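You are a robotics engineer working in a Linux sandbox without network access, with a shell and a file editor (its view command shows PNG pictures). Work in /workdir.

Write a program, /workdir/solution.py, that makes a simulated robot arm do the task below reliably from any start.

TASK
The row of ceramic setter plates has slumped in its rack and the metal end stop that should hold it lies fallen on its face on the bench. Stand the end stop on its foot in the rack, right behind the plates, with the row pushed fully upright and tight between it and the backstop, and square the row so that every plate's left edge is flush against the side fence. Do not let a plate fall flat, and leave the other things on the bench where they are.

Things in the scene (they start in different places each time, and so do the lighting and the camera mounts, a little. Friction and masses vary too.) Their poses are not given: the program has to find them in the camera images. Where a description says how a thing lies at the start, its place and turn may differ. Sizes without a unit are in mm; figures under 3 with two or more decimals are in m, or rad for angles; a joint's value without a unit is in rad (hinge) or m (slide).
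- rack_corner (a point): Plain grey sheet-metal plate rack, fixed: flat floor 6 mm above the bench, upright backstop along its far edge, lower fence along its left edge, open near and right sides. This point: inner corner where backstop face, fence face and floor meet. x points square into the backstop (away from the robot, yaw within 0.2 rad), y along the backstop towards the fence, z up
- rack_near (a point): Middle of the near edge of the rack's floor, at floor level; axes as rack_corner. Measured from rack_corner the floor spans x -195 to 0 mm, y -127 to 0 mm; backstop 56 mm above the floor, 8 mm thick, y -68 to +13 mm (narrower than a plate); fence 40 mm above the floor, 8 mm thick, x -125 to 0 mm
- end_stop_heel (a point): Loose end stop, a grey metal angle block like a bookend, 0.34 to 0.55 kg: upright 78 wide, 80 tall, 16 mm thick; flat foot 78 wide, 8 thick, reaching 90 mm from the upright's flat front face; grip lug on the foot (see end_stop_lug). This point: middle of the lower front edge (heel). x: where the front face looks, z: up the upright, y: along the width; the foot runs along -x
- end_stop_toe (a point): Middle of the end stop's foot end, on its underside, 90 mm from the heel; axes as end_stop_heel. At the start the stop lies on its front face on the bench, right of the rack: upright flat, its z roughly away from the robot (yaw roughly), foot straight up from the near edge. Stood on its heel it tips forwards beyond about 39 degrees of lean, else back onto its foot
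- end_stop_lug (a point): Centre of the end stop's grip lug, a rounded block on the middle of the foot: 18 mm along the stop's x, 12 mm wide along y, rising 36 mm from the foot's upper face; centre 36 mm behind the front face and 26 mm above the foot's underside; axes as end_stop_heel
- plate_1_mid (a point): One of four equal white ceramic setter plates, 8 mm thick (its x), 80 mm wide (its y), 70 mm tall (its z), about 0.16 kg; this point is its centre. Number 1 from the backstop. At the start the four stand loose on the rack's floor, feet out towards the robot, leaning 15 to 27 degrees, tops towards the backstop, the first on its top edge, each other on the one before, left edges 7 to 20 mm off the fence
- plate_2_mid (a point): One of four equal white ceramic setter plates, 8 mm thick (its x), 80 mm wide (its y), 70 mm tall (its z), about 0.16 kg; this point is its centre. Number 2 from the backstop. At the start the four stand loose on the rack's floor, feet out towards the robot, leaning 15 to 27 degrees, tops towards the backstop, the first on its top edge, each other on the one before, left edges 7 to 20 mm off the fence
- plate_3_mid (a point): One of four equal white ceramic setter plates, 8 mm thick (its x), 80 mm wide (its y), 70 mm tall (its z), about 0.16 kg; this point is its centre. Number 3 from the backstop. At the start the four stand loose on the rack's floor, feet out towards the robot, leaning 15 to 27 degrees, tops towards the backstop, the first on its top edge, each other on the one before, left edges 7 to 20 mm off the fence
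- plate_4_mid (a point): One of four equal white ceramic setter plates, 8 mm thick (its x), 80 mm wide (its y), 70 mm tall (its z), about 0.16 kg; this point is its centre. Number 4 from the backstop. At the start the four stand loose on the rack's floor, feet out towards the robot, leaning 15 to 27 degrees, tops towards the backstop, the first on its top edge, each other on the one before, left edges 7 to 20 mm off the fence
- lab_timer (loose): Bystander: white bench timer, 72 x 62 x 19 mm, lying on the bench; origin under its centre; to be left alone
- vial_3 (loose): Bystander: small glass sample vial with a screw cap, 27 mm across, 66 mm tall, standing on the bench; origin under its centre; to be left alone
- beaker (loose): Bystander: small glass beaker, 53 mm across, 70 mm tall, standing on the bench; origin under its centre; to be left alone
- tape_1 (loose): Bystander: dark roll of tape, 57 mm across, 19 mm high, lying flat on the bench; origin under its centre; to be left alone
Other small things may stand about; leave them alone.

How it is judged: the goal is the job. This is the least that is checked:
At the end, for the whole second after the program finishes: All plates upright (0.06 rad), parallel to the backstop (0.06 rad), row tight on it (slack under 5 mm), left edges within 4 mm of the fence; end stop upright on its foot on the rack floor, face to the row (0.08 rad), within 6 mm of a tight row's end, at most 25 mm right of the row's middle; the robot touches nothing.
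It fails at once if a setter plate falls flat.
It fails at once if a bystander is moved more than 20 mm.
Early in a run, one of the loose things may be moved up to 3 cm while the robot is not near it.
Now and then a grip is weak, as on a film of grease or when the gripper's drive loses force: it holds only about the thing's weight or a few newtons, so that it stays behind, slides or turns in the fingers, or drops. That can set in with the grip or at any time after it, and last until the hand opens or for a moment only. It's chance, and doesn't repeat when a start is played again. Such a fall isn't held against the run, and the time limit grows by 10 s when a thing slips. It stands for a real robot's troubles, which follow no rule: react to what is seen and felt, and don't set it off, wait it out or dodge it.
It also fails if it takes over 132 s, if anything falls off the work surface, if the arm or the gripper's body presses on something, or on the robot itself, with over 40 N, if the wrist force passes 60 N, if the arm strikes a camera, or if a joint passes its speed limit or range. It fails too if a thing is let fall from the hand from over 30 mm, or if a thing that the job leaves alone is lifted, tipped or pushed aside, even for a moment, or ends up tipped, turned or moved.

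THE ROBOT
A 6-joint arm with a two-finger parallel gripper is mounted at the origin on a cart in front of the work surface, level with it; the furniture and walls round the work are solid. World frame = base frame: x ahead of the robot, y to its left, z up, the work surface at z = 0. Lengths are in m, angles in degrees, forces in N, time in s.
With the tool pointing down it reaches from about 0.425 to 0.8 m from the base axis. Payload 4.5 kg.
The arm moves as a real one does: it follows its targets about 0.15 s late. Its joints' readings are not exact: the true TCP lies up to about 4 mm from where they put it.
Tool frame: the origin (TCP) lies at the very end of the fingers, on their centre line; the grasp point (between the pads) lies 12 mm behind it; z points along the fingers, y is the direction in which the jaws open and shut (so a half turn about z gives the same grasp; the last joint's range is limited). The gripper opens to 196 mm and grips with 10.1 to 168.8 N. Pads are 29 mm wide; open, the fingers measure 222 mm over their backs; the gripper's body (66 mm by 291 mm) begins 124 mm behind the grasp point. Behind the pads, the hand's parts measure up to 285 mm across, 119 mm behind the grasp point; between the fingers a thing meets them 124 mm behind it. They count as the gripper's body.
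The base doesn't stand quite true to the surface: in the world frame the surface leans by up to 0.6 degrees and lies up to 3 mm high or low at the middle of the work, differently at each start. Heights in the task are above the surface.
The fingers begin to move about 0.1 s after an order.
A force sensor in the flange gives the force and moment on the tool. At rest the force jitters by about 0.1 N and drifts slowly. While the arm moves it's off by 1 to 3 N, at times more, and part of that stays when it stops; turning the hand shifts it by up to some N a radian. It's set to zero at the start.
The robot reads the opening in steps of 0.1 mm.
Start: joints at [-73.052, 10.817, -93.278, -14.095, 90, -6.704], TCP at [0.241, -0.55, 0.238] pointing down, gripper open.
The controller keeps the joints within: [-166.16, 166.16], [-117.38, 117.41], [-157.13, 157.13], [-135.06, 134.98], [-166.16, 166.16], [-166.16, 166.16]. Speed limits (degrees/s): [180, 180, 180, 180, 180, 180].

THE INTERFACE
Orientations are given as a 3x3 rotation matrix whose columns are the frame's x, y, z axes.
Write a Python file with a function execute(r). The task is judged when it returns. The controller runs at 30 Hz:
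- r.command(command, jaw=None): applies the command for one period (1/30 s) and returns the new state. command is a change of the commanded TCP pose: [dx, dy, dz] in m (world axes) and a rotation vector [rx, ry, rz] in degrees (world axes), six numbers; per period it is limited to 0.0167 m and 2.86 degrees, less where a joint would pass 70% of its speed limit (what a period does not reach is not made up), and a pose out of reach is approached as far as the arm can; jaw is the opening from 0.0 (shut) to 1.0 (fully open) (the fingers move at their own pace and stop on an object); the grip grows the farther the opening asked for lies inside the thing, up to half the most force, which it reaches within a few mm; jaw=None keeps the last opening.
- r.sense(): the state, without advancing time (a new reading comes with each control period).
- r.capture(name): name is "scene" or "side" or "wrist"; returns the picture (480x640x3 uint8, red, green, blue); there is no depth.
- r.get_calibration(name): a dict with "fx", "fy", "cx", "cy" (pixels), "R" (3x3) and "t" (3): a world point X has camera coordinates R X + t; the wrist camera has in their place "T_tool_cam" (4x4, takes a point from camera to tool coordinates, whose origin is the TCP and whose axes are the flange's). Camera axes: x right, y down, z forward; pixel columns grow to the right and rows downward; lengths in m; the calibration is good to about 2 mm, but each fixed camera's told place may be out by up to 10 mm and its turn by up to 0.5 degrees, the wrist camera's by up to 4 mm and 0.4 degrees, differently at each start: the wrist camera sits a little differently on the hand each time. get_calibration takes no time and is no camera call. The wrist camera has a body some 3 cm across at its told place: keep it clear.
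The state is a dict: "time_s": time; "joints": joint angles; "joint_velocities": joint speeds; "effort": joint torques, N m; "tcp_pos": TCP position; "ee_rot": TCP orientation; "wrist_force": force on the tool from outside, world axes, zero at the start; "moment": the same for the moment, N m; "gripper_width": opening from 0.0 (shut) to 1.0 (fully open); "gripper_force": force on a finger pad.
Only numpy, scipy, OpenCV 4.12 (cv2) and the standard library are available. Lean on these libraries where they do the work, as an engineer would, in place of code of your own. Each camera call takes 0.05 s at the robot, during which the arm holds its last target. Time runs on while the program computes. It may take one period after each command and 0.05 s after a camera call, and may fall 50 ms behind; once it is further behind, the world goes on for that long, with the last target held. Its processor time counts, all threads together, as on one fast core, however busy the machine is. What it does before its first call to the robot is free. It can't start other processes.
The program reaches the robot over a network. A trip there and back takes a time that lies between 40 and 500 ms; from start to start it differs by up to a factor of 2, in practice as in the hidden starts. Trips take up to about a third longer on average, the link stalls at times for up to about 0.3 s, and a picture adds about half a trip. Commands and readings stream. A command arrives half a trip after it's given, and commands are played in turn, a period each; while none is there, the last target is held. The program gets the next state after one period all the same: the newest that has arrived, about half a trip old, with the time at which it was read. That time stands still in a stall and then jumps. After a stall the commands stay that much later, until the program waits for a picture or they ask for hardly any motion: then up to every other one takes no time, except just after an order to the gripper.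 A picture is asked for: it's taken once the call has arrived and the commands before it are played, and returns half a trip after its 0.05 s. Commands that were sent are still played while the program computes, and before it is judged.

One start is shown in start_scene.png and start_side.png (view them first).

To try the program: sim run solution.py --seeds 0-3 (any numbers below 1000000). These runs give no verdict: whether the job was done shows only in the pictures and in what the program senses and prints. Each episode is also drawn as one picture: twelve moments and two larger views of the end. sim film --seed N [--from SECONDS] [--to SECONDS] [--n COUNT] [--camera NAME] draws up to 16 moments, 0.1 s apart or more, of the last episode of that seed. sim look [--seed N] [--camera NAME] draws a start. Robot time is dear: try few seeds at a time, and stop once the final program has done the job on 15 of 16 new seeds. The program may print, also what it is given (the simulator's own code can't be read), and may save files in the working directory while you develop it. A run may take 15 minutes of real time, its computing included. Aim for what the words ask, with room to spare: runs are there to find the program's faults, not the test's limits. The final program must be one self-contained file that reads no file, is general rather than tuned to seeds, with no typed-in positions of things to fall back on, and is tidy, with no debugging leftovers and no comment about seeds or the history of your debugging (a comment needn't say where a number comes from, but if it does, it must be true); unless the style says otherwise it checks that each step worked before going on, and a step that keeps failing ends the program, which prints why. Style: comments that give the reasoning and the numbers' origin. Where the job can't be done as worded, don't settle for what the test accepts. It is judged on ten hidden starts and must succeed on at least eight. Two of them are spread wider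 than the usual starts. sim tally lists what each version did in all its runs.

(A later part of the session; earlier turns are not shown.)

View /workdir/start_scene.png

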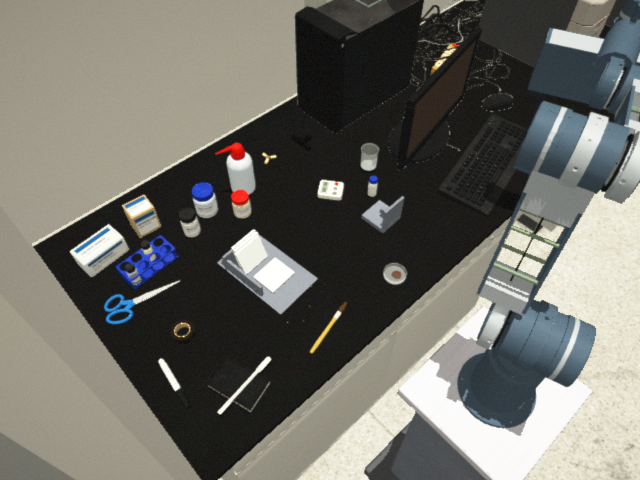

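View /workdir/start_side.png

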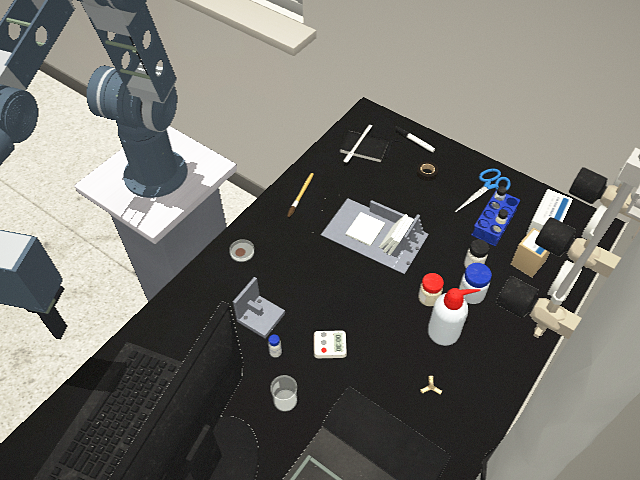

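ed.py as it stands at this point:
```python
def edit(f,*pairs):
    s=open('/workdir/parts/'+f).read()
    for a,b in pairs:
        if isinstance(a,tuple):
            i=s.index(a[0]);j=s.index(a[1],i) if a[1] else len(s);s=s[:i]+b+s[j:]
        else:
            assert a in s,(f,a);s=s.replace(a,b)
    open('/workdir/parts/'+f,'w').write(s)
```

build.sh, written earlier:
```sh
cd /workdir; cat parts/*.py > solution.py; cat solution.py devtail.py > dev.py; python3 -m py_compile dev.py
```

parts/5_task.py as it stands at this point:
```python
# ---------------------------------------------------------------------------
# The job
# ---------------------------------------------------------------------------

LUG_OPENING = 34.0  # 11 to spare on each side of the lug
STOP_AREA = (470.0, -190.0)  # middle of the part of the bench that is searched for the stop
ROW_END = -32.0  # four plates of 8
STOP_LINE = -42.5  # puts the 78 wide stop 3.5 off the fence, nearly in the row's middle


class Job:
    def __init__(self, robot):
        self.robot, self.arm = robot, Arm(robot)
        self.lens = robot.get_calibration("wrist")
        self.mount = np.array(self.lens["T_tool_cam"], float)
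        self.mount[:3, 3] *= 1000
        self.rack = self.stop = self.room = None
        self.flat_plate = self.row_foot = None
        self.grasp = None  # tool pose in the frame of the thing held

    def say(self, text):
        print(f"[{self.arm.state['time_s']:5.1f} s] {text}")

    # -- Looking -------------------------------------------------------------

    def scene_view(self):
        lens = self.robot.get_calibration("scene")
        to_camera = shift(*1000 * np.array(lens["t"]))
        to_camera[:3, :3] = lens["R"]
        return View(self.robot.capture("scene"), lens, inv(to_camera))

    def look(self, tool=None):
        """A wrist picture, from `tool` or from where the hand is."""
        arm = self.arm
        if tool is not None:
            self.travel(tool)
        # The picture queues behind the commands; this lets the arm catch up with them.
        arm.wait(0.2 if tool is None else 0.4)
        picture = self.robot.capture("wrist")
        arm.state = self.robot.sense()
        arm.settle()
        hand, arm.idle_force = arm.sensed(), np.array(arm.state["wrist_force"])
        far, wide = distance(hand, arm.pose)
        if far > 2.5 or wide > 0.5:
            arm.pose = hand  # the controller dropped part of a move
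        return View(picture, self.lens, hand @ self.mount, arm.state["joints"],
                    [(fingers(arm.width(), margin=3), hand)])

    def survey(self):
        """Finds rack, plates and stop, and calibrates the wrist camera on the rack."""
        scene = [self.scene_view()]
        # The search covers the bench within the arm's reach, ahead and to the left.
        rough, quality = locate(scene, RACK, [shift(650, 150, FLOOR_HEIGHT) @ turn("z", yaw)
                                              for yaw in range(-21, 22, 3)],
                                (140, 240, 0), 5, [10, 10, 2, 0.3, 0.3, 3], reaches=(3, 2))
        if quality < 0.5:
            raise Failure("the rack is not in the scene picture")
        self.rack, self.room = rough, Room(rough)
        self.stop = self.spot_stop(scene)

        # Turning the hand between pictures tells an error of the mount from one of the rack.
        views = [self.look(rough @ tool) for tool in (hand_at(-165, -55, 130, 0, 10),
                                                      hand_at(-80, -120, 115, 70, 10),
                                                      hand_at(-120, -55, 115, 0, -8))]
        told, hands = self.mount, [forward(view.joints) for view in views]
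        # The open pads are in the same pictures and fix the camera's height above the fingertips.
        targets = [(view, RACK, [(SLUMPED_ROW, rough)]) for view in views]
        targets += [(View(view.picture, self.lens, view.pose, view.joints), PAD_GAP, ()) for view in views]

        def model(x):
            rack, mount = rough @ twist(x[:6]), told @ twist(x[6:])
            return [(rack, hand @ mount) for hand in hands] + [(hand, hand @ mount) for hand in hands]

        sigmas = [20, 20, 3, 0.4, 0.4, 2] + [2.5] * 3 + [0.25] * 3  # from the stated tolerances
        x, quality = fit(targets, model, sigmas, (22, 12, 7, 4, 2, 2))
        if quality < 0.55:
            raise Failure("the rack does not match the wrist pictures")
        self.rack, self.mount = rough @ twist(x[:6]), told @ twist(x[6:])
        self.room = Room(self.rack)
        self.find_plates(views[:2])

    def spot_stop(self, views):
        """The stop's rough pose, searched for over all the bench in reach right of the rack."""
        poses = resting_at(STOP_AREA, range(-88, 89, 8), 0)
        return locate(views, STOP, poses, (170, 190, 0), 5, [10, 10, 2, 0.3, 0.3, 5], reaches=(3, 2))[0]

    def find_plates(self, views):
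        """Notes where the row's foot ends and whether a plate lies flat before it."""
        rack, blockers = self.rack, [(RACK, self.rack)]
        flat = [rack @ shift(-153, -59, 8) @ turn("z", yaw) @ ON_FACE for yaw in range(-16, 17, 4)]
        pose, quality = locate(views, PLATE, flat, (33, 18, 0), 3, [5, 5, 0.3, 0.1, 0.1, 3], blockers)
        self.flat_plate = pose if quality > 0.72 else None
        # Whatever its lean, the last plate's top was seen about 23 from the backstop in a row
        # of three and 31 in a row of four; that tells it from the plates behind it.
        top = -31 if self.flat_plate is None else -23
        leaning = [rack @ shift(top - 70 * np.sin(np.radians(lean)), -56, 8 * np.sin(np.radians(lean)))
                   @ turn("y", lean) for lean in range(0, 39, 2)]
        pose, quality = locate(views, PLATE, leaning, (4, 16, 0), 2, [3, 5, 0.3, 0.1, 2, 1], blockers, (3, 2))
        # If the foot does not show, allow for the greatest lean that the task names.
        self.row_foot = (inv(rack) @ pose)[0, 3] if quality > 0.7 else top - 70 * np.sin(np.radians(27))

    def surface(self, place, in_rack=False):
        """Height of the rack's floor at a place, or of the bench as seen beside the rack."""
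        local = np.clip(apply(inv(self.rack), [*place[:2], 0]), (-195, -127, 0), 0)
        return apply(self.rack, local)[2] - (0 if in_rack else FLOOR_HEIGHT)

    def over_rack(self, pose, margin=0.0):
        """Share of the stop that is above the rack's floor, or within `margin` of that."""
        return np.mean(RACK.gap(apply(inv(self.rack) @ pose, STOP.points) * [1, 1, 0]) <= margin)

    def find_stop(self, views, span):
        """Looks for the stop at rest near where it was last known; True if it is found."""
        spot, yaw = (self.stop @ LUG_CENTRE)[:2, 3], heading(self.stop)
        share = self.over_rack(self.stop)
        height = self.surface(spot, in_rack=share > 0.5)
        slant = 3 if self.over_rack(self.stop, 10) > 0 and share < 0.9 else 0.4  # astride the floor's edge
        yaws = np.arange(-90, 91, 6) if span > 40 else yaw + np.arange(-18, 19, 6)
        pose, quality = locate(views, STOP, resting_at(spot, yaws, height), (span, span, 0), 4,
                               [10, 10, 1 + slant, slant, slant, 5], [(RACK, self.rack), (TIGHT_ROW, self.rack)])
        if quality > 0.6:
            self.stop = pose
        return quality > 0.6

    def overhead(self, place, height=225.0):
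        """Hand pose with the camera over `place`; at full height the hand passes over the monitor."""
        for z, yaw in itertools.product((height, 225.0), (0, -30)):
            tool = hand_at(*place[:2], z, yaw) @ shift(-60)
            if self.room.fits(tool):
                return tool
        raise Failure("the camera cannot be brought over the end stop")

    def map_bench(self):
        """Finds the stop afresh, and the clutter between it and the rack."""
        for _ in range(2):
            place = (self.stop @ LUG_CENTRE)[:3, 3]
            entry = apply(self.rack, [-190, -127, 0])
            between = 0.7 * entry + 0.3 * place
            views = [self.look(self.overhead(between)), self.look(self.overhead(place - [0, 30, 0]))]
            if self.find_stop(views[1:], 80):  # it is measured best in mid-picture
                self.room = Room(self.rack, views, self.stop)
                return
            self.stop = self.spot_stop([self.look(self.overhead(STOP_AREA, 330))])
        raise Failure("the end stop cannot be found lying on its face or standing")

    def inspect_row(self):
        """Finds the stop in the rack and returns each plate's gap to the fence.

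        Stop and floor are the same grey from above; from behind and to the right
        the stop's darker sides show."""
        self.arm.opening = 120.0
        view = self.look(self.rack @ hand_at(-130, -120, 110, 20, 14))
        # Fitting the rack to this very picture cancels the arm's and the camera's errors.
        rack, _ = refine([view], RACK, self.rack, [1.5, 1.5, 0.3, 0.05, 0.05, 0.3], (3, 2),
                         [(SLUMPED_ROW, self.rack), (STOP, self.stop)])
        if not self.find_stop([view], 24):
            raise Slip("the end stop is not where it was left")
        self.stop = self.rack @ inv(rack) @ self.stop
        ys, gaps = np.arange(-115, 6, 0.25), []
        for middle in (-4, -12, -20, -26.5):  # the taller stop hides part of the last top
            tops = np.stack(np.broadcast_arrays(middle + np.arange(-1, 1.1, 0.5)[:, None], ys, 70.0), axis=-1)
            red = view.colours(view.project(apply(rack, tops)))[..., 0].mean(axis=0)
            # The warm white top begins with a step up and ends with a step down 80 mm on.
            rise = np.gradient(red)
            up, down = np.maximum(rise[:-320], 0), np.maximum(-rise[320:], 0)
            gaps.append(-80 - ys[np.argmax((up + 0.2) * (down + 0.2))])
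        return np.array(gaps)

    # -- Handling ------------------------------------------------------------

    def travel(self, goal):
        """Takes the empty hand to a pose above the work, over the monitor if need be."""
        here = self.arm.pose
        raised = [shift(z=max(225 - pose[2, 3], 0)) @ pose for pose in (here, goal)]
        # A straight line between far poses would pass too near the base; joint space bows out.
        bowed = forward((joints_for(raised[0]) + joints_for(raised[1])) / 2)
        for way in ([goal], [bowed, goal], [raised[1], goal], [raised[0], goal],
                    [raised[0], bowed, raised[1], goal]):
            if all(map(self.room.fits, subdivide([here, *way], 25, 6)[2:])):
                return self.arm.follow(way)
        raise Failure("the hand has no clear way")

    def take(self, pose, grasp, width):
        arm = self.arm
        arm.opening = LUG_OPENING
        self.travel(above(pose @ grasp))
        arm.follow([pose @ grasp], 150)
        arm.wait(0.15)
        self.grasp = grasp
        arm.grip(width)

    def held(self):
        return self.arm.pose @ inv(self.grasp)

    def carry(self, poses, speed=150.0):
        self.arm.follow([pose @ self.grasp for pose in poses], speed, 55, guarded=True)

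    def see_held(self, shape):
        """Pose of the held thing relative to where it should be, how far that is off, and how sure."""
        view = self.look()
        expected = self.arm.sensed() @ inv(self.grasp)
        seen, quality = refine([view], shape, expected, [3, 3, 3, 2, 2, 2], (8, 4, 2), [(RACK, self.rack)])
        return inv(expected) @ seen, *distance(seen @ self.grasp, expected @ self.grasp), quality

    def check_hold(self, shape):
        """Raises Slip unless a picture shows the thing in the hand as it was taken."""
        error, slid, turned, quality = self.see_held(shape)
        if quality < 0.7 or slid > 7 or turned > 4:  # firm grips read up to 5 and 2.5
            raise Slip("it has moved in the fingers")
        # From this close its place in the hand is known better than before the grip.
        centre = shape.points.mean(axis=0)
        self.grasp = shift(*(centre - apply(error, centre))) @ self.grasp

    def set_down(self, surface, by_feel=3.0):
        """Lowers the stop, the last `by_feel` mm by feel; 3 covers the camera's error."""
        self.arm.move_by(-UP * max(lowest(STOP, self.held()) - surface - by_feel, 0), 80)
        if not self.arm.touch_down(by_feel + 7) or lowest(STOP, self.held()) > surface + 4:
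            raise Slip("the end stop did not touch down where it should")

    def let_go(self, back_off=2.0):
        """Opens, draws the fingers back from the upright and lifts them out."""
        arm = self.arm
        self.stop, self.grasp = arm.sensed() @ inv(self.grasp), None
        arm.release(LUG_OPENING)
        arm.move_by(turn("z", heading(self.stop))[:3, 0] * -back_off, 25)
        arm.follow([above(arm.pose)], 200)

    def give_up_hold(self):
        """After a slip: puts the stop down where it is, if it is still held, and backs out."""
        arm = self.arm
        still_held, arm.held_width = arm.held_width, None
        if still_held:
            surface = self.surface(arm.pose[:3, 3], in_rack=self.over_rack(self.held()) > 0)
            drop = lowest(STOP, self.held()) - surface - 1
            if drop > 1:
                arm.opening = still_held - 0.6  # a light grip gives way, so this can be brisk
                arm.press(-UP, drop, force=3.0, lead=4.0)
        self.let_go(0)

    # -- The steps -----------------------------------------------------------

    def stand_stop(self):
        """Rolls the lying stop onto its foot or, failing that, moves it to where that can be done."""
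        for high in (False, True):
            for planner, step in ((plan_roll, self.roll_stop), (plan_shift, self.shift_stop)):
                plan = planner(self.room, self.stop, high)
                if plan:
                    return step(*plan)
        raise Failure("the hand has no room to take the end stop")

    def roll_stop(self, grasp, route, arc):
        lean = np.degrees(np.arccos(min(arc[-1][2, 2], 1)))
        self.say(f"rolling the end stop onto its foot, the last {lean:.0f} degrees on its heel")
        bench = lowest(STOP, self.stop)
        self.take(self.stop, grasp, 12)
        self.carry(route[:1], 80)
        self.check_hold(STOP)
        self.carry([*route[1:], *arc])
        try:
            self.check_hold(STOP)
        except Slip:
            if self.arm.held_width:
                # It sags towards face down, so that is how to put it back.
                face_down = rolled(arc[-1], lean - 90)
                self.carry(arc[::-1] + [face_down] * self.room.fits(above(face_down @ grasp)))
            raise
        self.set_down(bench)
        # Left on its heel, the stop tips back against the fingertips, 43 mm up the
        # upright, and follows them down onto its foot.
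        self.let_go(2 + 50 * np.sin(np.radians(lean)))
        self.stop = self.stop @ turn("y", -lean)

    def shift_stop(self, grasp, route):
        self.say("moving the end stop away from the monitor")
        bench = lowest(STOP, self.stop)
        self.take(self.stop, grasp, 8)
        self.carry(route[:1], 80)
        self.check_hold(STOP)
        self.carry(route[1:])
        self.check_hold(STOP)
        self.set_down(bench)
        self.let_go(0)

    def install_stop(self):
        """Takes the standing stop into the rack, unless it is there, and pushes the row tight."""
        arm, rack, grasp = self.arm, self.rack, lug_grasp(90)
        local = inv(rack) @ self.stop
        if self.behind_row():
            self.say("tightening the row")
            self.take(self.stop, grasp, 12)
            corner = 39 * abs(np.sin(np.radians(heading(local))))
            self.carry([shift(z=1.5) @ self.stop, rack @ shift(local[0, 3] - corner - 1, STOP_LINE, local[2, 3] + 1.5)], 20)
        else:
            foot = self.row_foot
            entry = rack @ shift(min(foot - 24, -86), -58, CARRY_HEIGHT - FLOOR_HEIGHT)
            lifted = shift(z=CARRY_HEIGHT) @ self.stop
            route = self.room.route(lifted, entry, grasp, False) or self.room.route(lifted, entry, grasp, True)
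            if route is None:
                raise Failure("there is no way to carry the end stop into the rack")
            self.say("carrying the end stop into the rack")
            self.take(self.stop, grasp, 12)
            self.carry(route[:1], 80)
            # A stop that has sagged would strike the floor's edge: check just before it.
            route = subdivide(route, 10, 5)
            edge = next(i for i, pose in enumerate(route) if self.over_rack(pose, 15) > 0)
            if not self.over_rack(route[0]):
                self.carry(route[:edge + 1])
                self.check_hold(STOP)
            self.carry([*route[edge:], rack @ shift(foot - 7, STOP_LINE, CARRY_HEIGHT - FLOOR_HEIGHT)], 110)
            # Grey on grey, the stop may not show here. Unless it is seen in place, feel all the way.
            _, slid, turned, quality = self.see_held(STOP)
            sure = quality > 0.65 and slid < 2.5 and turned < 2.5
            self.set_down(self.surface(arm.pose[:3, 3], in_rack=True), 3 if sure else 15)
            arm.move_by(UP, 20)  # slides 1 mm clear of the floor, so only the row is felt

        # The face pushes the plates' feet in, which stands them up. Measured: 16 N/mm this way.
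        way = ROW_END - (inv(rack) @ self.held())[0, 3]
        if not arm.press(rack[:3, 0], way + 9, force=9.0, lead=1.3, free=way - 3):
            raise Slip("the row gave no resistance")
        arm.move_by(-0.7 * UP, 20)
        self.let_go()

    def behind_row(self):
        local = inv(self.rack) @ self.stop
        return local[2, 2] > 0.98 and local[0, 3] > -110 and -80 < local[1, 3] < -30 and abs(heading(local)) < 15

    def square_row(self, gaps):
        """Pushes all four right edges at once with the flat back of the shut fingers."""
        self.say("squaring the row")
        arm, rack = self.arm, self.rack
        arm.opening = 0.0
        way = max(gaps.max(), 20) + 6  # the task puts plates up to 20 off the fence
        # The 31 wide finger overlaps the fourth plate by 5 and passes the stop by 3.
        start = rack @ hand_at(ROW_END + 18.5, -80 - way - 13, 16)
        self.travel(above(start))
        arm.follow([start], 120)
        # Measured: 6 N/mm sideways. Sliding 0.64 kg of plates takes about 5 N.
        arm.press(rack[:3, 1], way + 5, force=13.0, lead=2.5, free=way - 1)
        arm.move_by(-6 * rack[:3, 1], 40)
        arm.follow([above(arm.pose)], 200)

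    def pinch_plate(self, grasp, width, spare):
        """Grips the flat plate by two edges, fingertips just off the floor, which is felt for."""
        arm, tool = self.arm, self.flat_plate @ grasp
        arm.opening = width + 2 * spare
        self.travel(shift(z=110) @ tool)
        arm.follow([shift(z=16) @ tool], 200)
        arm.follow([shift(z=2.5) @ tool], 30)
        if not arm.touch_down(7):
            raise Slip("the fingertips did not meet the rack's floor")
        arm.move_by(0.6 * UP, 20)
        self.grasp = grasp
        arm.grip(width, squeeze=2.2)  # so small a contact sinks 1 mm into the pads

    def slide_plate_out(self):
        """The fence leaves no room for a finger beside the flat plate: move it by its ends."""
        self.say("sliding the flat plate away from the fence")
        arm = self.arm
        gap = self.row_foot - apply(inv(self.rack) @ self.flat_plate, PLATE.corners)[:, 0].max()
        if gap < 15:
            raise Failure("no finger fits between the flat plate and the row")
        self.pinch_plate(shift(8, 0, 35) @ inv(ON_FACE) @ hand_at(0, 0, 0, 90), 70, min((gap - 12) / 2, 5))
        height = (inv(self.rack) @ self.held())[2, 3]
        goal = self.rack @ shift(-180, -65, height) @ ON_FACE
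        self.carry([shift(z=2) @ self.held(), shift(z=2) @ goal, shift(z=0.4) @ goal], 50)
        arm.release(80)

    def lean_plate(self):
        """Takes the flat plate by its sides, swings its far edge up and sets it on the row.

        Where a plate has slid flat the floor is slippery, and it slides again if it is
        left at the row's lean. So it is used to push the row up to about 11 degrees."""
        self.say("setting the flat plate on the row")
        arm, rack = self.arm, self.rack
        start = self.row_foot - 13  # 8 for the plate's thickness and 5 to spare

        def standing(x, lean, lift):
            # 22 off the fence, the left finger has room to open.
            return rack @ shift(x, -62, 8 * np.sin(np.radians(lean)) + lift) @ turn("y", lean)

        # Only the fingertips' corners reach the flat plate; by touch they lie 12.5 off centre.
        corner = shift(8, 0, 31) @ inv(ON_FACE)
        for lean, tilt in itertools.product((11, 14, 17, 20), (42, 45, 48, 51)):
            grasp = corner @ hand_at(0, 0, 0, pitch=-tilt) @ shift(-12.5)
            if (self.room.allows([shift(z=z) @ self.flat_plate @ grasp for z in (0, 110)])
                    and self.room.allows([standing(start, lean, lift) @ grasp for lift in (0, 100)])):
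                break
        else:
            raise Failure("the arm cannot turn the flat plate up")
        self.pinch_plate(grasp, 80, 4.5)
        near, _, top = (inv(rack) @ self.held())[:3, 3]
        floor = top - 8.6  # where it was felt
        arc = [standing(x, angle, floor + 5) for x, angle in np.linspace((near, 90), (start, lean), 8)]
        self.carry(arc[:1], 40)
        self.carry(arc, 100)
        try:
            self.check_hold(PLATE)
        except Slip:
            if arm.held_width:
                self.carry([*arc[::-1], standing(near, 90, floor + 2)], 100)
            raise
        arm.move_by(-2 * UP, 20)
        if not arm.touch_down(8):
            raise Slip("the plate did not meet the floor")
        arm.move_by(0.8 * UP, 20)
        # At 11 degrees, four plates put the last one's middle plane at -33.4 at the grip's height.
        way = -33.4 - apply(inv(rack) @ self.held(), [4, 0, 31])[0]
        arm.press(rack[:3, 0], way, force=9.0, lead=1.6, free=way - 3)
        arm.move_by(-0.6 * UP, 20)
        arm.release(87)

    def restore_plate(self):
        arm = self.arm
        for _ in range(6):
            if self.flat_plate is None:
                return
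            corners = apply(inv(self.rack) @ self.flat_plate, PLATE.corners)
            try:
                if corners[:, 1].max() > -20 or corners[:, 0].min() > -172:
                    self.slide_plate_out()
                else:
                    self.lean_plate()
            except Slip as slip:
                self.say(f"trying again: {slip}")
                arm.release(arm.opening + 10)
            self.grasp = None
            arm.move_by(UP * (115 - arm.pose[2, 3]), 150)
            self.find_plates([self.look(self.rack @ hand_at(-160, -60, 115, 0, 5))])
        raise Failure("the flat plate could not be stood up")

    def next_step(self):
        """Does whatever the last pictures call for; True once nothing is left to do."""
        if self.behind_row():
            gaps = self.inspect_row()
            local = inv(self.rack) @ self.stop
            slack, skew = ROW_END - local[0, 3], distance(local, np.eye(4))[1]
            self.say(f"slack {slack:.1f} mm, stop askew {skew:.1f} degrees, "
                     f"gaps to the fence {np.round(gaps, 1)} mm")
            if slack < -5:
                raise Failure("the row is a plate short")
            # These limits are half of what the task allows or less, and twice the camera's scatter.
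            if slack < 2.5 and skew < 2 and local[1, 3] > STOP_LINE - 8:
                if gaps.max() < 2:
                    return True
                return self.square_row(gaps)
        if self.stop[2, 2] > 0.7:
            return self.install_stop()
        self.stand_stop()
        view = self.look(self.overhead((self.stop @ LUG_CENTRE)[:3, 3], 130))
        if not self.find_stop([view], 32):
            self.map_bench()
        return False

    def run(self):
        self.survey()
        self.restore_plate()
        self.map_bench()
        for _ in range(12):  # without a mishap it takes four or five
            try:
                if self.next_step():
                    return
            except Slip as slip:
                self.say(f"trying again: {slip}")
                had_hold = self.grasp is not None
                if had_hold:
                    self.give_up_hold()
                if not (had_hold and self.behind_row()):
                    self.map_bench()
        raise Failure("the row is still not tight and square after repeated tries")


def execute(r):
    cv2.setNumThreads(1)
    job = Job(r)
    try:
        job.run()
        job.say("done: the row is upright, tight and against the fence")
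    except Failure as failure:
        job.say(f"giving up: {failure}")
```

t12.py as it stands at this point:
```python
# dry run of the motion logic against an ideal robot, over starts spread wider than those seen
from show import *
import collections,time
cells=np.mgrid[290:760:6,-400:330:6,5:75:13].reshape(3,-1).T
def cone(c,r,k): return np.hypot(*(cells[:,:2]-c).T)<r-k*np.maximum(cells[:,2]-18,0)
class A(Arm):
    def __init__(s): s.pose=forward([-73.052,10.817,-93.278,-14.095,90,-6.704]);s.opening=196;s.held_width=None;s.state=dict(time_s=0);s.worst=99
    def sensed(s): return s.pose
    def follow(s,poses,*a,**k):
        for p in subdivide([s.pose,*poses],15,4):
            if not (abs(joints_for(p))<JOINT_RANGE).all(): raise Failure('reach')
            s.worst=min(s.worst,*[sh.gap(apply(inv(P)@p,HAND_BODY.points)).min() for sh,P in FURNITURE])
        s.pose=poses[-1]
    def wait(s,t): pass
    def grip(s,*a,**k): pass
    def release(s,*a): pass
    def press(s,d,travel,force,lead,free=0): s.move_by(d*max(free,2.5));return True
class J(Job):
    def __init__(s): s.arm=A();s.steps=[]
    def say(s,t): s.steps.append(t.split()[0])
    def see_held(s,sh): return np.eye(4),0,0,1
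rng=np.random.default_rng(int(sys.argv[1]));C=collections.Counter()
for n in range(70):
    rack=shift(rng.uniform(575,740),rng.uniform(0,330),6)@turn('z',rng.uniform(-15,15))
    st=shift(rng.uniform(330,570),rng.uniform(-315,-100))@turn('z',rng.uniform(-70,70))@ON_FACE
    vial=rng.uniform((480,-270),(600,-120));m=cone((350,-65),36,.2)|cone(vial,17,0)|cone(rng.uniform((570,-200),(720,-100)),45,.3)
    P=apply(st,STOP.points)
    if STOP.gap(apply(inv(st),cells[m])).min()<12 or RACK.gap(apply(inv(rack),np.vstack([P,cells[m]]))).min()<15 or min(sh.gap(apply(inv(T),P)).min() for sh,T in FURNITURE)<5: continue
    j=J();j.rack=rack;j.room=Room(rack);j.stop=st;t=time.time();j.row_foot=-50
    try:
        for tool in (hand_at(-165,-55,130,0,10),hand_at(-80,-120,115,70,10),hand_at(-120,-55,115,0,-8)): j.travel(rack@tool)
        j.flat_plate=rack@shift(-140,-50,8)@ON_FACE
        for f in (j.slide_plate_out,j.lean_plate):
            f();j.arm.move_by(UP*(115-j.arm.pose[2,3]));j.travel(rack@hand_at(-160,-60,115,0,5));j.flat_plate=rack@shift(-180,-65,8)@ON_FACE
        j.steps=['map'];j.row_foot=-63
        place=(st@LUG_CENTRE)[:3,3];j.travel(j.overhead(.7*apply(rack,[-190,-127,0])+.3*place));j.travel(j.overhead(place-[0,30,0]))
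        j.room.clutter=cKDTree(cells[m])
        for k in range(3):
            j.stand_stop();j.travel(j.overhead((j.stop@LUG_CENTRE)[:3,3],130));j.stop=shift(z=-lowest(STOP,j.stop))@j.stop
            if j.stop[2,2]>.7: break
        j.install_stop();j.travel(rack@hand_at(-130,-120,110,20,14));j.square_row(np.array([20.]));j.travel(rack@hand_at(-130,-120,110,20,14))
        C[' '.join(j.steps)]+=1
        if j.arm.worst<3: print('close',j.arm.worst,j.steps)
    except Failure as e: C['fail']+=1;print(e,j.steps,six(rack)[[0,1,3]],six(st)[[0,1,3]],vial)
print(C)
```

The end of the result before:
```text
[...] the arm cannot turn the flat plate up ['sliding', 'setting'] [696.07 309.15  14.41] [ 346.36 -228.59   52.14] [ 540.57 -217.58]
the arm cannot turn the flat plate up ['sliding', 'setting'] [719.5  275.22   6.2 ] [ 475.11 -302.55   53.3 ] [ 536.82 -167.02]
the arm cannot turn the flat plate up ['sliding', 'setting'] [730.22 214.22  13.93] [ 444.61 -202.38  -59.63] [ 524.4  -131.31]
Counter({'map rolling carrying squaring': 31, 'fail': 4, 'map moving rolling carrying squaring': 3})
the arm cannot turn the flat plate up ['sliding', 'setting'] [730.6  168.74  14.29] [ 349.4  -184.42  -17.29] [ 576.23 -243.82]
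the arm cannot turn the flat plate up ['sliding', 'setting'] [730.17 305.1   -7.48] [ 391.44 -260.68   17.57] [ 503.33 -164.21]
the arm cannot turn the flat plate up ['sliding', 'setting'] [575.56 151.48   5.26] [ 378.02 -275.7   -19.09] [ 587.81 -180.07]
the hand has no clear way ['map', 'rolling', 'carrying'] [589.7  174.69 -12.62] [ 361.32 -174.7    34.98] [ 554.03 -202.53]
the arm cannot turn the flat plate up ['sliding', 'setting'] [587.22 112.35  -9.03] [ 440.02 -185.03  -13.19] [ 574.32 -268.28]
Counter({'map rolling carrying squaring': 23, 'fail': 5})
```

```bash
cd /workdir; python3 - <<'E'
from ed import edit
edit('5_task.py',
(('        views = [self.look(rough @ tool)','        told, hands'),'''        views = [self.look(self.vantage(*place))
                 for place in ((-165, -55, 130, 0, 10), (-80, -120, 115, 70, 10), (-120, -55, 115, 0, -8))]
'''),
('''    def survey(self):''','''    def vantage(self, x, y, z, yaw, pitch):
        """Hand pose over the rack. Near the base the hand must point less outwards, so it
        moves on instead, 5 mm a degree, which keeps the same spot in the picture."""
        for less in (0, 4, 8, 12, 16):
            tool = self.rack @ hand_at(x + 1.5 * less, y, z, yaw, pitch - less)
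            if self.room.fits(tool):
                return tool
        raise Failure("the camera cannot be brought over the rack")

    def survey(self):'''),
('''        moves on instead, 5 mm a degree, which keeps the same spot in the picture."""''','''        moves on a little instead, which keeps the same spot in the picture."""'''),
('self.rack @ hand_at(-130, -120, 110, 20, 14)','self.vantage(-130, -120, 110, 20, 14)'),
('self.rack @ hand_at(-160, -60, 115, 0, 5)','self.vantage(-160, -60, 115, 0, 5)'),
('(42, 45, 48, 51))','(42, 45, 48, 51, 38, 34, 30))'),
('(11, 14, 17, 20)','(11, 14, 17, 20, 23)'))
s=open('t12.py').read()
s=s.replace("(hand_at(-165,-55,130,0,10),hand_at(-80,-120,115,70,10),hand_at(-120,-55,115,0,-8)): j.travel(rack@tool)","((-165,-55,130,0,10),(-80,-120,115,70,10),(-120,-55,115,0,-8)): j.travel(j.vantage(*tool))").replace("rack@hand_at(","j.vantage(").replace("print('close',j.arm.worst,j.steps)","print('close',j.arm.worst,j.steps,six(st),j.arm.wp)").replace("            s.worst=min(","            w0=s.worst;s.worst=min(").replace("        s.pose=poses[-1]","            if s.worst<w0: s.wp=six(p@turn('x',180))\n        s.pose=poses[-1]")
open('t12.py','w').write(s)
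E
sh build.sh; for i in 1 2 3 4; do OMP_NUM_THREADS=1 python3 t12.py $i > o$i.txt 2>&1 & done; wait; cat o?.txt
cat > inject.py <<'E'

# fake a failing grip: (grip number, seconds after it, jaw relative to the thing's width, duration)
_G=dict(n=0,k=0,w=0,on=False)
def _gr(g,s,w,*a,**k):
    _G['on']=False;g(s,w,*a,**k);_G.update(n=_G['n']+1,k=0,w=w,on=True)
_wrap(Arm,'grip',_gr)
class _R:
    def __init__(s,r): s.r=r
    def __getattr__(s,n): return getattr(s.r,n)
    def command(s,c,jaw):
        _G['k']+=1
        for n,t,d,dur in _FAULTS:
            if _G['on'] and n==_G['n'] and t*30<=_G['k']<(t+dur)*30:
                if _G['k']==int(np.ceil(t*30)): print(_t(),'INJECT',n)
                jaw=max(jaw,(_G['w']+d)/196)
        return s.r.command(c,jaw)
_ex2=execute
def execute(r): _ex2(_R(r))
E
(cat dev.py inject.py; echo "_FAULTS=[(1,3.6,.3,99),(3,3.5,.3,99)]") > inj1.py; (cat dev.py inject.py; echo "_FAULTS=[(1,.1,.2,99),(3,1.3,3,.4),(4,9,.1,99)]") > inj2.py; sim run inj1.py --seeds 10; sim run inj2.py --seeds 23
```

```text
close 2.0875388363418175 ['map', 'rolling', 'carrying', 'squaring'] [ 515.73 -201.22    0.     15.62    0.     90.  ] [ 540.26 -204.24  171.25   11.11   -0.28   25.57]
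Counter({'map rolling carrying squaring': 31})
Counter({'map rolling carrying squaring': 33, 'map moving rolling carrying squaring': 1})
Counter({'map rolling carrying squaring': 35, 'map moving rolling carrying squaring': 3})
Counter({'map rolling carrying squaring': 28})
seed 10: ran (62.97 s, 1.91 s of it while the program computed)
  peaks (forces smoothed over 0.04 s; joint_speed as a share of its limit): {'wrist_N': 31.23, 'joint_speed': 0.55}
  printed:
       0.0 locate [0] RACK [711.5 102.6   6.   -8.    0.1  -0.1] 0.84
       0.0 locate [0] STOP [ 402.9 -165.1   -0.5   11.7    0.    90. ] 0.87
       8.4 bundle [-2.12 -6.67  1.88 -0.25  0.49 -0.44  0.01 -3.29 -3.54  0.03  0.34  0.35] 0.92
       8.4 locate [1, 2] PLATE ('rel', array([-133.7,  -40.9,    8.2,    0.1,   -0. ,   90. ])) 0.53
       8.4 locate [1, 2] PLATE ('rel', array([-63.1, -50.3,   3.2,   0.2,   0.4,  27.4])) 0.83
       12.2 locate [8] STOP [ 408.9 -192.2    3.4   11.1   -0.1   90.4] 1.0
    [ 12.2 s] rolling the end stop onto its foot, the last 12 degrees on its heel
       16.4 refine [9] STOP [-0.1  0.6 -0.3  0.3  0.   1.6] 0.99 grip 58 11.7 [ 0.8 -3.  -4.1]
       19.5 refine [10] STOP [ 1.5  0.1 -0.7  0.5 -0.1 -1.3] 0.99 grip 58 11.7 [ 4.4 -1.3 -3.9]
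       19.7 INJECT 1
       20.1    25.0 press [-0. -0. -1.] False moved 10.0 of 10.0 tcp [-236.3 -347.8   18.3]
    [ 25.0 s] trying again: the end stop did not touch down where it should
       31.1 locate [12] STOP [ 441.1 -200.5    3.1   39.9   -0.     0.4] 0.96
    [ 31.1 s] carrying the end stop into the rack
       37.2 refine [13] STOP [ 0.6  0.4 -1.8 -0.1 -0.3  0.1] 0.94 grip 56 11.7 [ 0.7 -3.6 -3.2]
       39.8 refine [14] STOP [-0.2  0.2 -0.7 -0.  -0.3  0.1] 0.83 grip 56 11.7 [-0.2 -2.6 -4. ]
       40.3    43.2 press [-0. -0. -1.] True moved 4.1 of 10.0 tcp [-106.6  -43.    21.1]
       43.6    48.5 press [ 1.  -0.1 -0. ] True moved 38.8 of 47.0 tcp [-67.8 -43.   22.1]
       52.3 refine [15] RACK [ 0.4 -0.1  0.   0.   0.   0. ] 0.97 grip 0 120.0 [ 2.6 -2.8 -0.3]
       52.3 locate [15] STOP ('rel', array([-31.1, -43.2,  -0.6,  -0.5,   0.2,  -0.2])) 0.95
    [ 52.3 s] slack -0.5 mm, stop askew 0.6 degrees, gaps to the fence [18.   7.5 10.2 10.8] mm
    [ 52.3 s] squaring the row
       54.4    58.2 press [ 0.1  1.  -0. ] True moved 25.5 of 31.0 tcp [-13.5 -93.5  16. ]
       61.3 refine [16] RACK [ 0.  0.  0. -0.  0.  0.] 0.88 grip 0 120.0 [ 2.6 -2.6 -0.3]
       61.3 locate [16] STOP ('rel', array([-31.5, -42.4,  -0.8,   0.2,   0.3,  -0. ])) 0.98
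    [ 61.3 s] slack -0.5 mm, stop askew 0.4 degrees, gaps to the fence [ 0.  -0.2 -0.2 -0.2] mm
    [ 61.3 s] done: the row is upright, tight and against the fence
       press peaks [7, 12, 30, 17] tag 708_96
seed 10 drawn, picture: /workdir/pics/film_10_10.png
1 run
seed 23: ran (80.43 s, 2.42 s of it while the program computed)
  peaks (forces smoothed over 0.04 s; joint_speed as a share of its limit): {'wrist_N': 49.44, 'joint_speed': 0.54}
  printed:
       0.0 locate [0] RACK [690.1 143.    6.3  -9.1  -0.2  -0. ] 0.88
       0.0 locate [0] STOP [ 358.9 -260.1    0.    33.3   -0.    89.9] 0.88
       8.3 bundle [ 5.79 -2.13  3.28 -0.36  0.11 -0.39 -1.94 -3.8   1.58  0.1  -0.01  0.23] 0.91
       8.3 locate [1, 2] PLATE ('rel', array([-133.6,  -41.2,    8.2,    0.2,   -0. ,   90. ])) 0.35
       8.3 locate [1, 2] PLATE ('rel', array([-63. , -51.1,   3.5,   0.3,   0.2,  26.6])) 0.89
       12.6 locate [8] STOP [ 374.2 -285.5    5.4   33.2   -0.1   90.3] 0.92
    [ 12.6 s] rolling the end stop onto its foot, the last 12 degrees on its heel
       15.6 INJECT 1
       16.9 refine [9] STOP [ 8.4  2.3 -0.4  1.9  0.7  1.6] 0.28 grip 0 12.2 [-9.6  4.8 -1.5]
    [ 16.9 s] trying again: it has moved in the fingers
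       16.9    18.3 press [-0. -0. -1.] True moved 3.4 of 18.8 tcp [-226.1 -454.3   31.2]
       24.0 locate [11] STOP [ 373.8 -285.5    5.2   32.6   -0.2   90.3] 0.95
    [ 24.0 s] rolling the end stop onto its foot, the last 12 degrees on its heel
       28.3 refine [12] STOP [-0.5  0.5  0.5 -0.4  0.1  1.9] 0.99 grip 57 11.7 [-9.4  4.  -6. ]
       30.9 refine [13] STOP [-0.1 -0.1 -0.7 -0.2  0.2 -0.2] 0.99 grip 57 11.7 [-9.8  3.7 -3.6]
       31.5    34.2 press [-0. -0. -1.] True moved 3.9 of 10.0 tcp [-219.1 -425.7   21. ]
       38.7 locate [14] STOP [ 427.6 -230.6    5.6   39.7   -0.2    0.3] 0.89
    [ 38.7 s] carrying the end stop into the rack
       43.1 INJECT 3
    [ 44.1 s] trying again: the fingers have closed on nothing
       49.4 locate [16] STOP ('rel', array([-138. , -199. ,   -7.4,   37.6,   -0. ,   -0.1])) 0.98
    [ 49.4 s] carrying the end stop into the rack
       54.6 refine [17] STOP [ 0.4  0.6 -1.4 -0.1 -0.2 -0.1] 1.0 grip 56 11.7 [-6.1  4.7 -5.4]
       57.2 refine [18] STOP [-0.  -0.  -0.9 -0.1 -0.1 -0.2] 0.92 grip 56 11.7 [-4.8  3.8 -5.3]
       57.7    60.7 press [-0. -0. -1.] True moved 4.3 of 10.0 tcp [-106.4  -43.1   20.6]
       62.5 INJECT 4
       61.1    67.0 press [ 1.  -0.2 -0. ] True moved 44.2 of 47.0 tcp [-62.2 -43.1  21.6]
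       70.8 refine [19] RACK [ 0.2 -0.3 -0.   0.   0.   0. ] 0.8 grip 0 120.0 [-6.3  5.   0.3]
       70.8 locate [19] STOP ('rel', array([-31.4, -38.2,  -2. ,   0.1,   0.5,  -0. ])) 0.97
    [ 70.8 s] slack -0.4 mm, stop askew 0.5 degrees, gaps to the fence [ 8.8 13.8 14.2 11.5] mm
    [ 70.8 s] squaring the row
       72.8    75.7 press [ 0.2  1.  -0. ] True moved 19.7 of 31.0 tcp [-13.5 -99.3  16. ]
       78.7 refine [20] RACK [ 0.1  0.2  0.   0.1 -0.   0. ] 0.8 grip 0 120.0 [-5.7  4.8 -0.2]
       78.7 locate [20] STOP ('rel', array([-31.6, -37.7,  -1.9,   0.2,   0.4,  -0. ])) 0.98
    [ 78.7 s] slack -0.3 mm, stop askew 0.4 degrees, gaps to the fence [-0.2 -0.2 -0.2 -0.2] mm
    [ 78.7 s] done: the row is upright, tight and against the fence
       press peaks [5, 17, 13, 43, 28] tag 695_139
seed 23 drawn, picture: /workdir/pics/film_11_23.png
1 run
```

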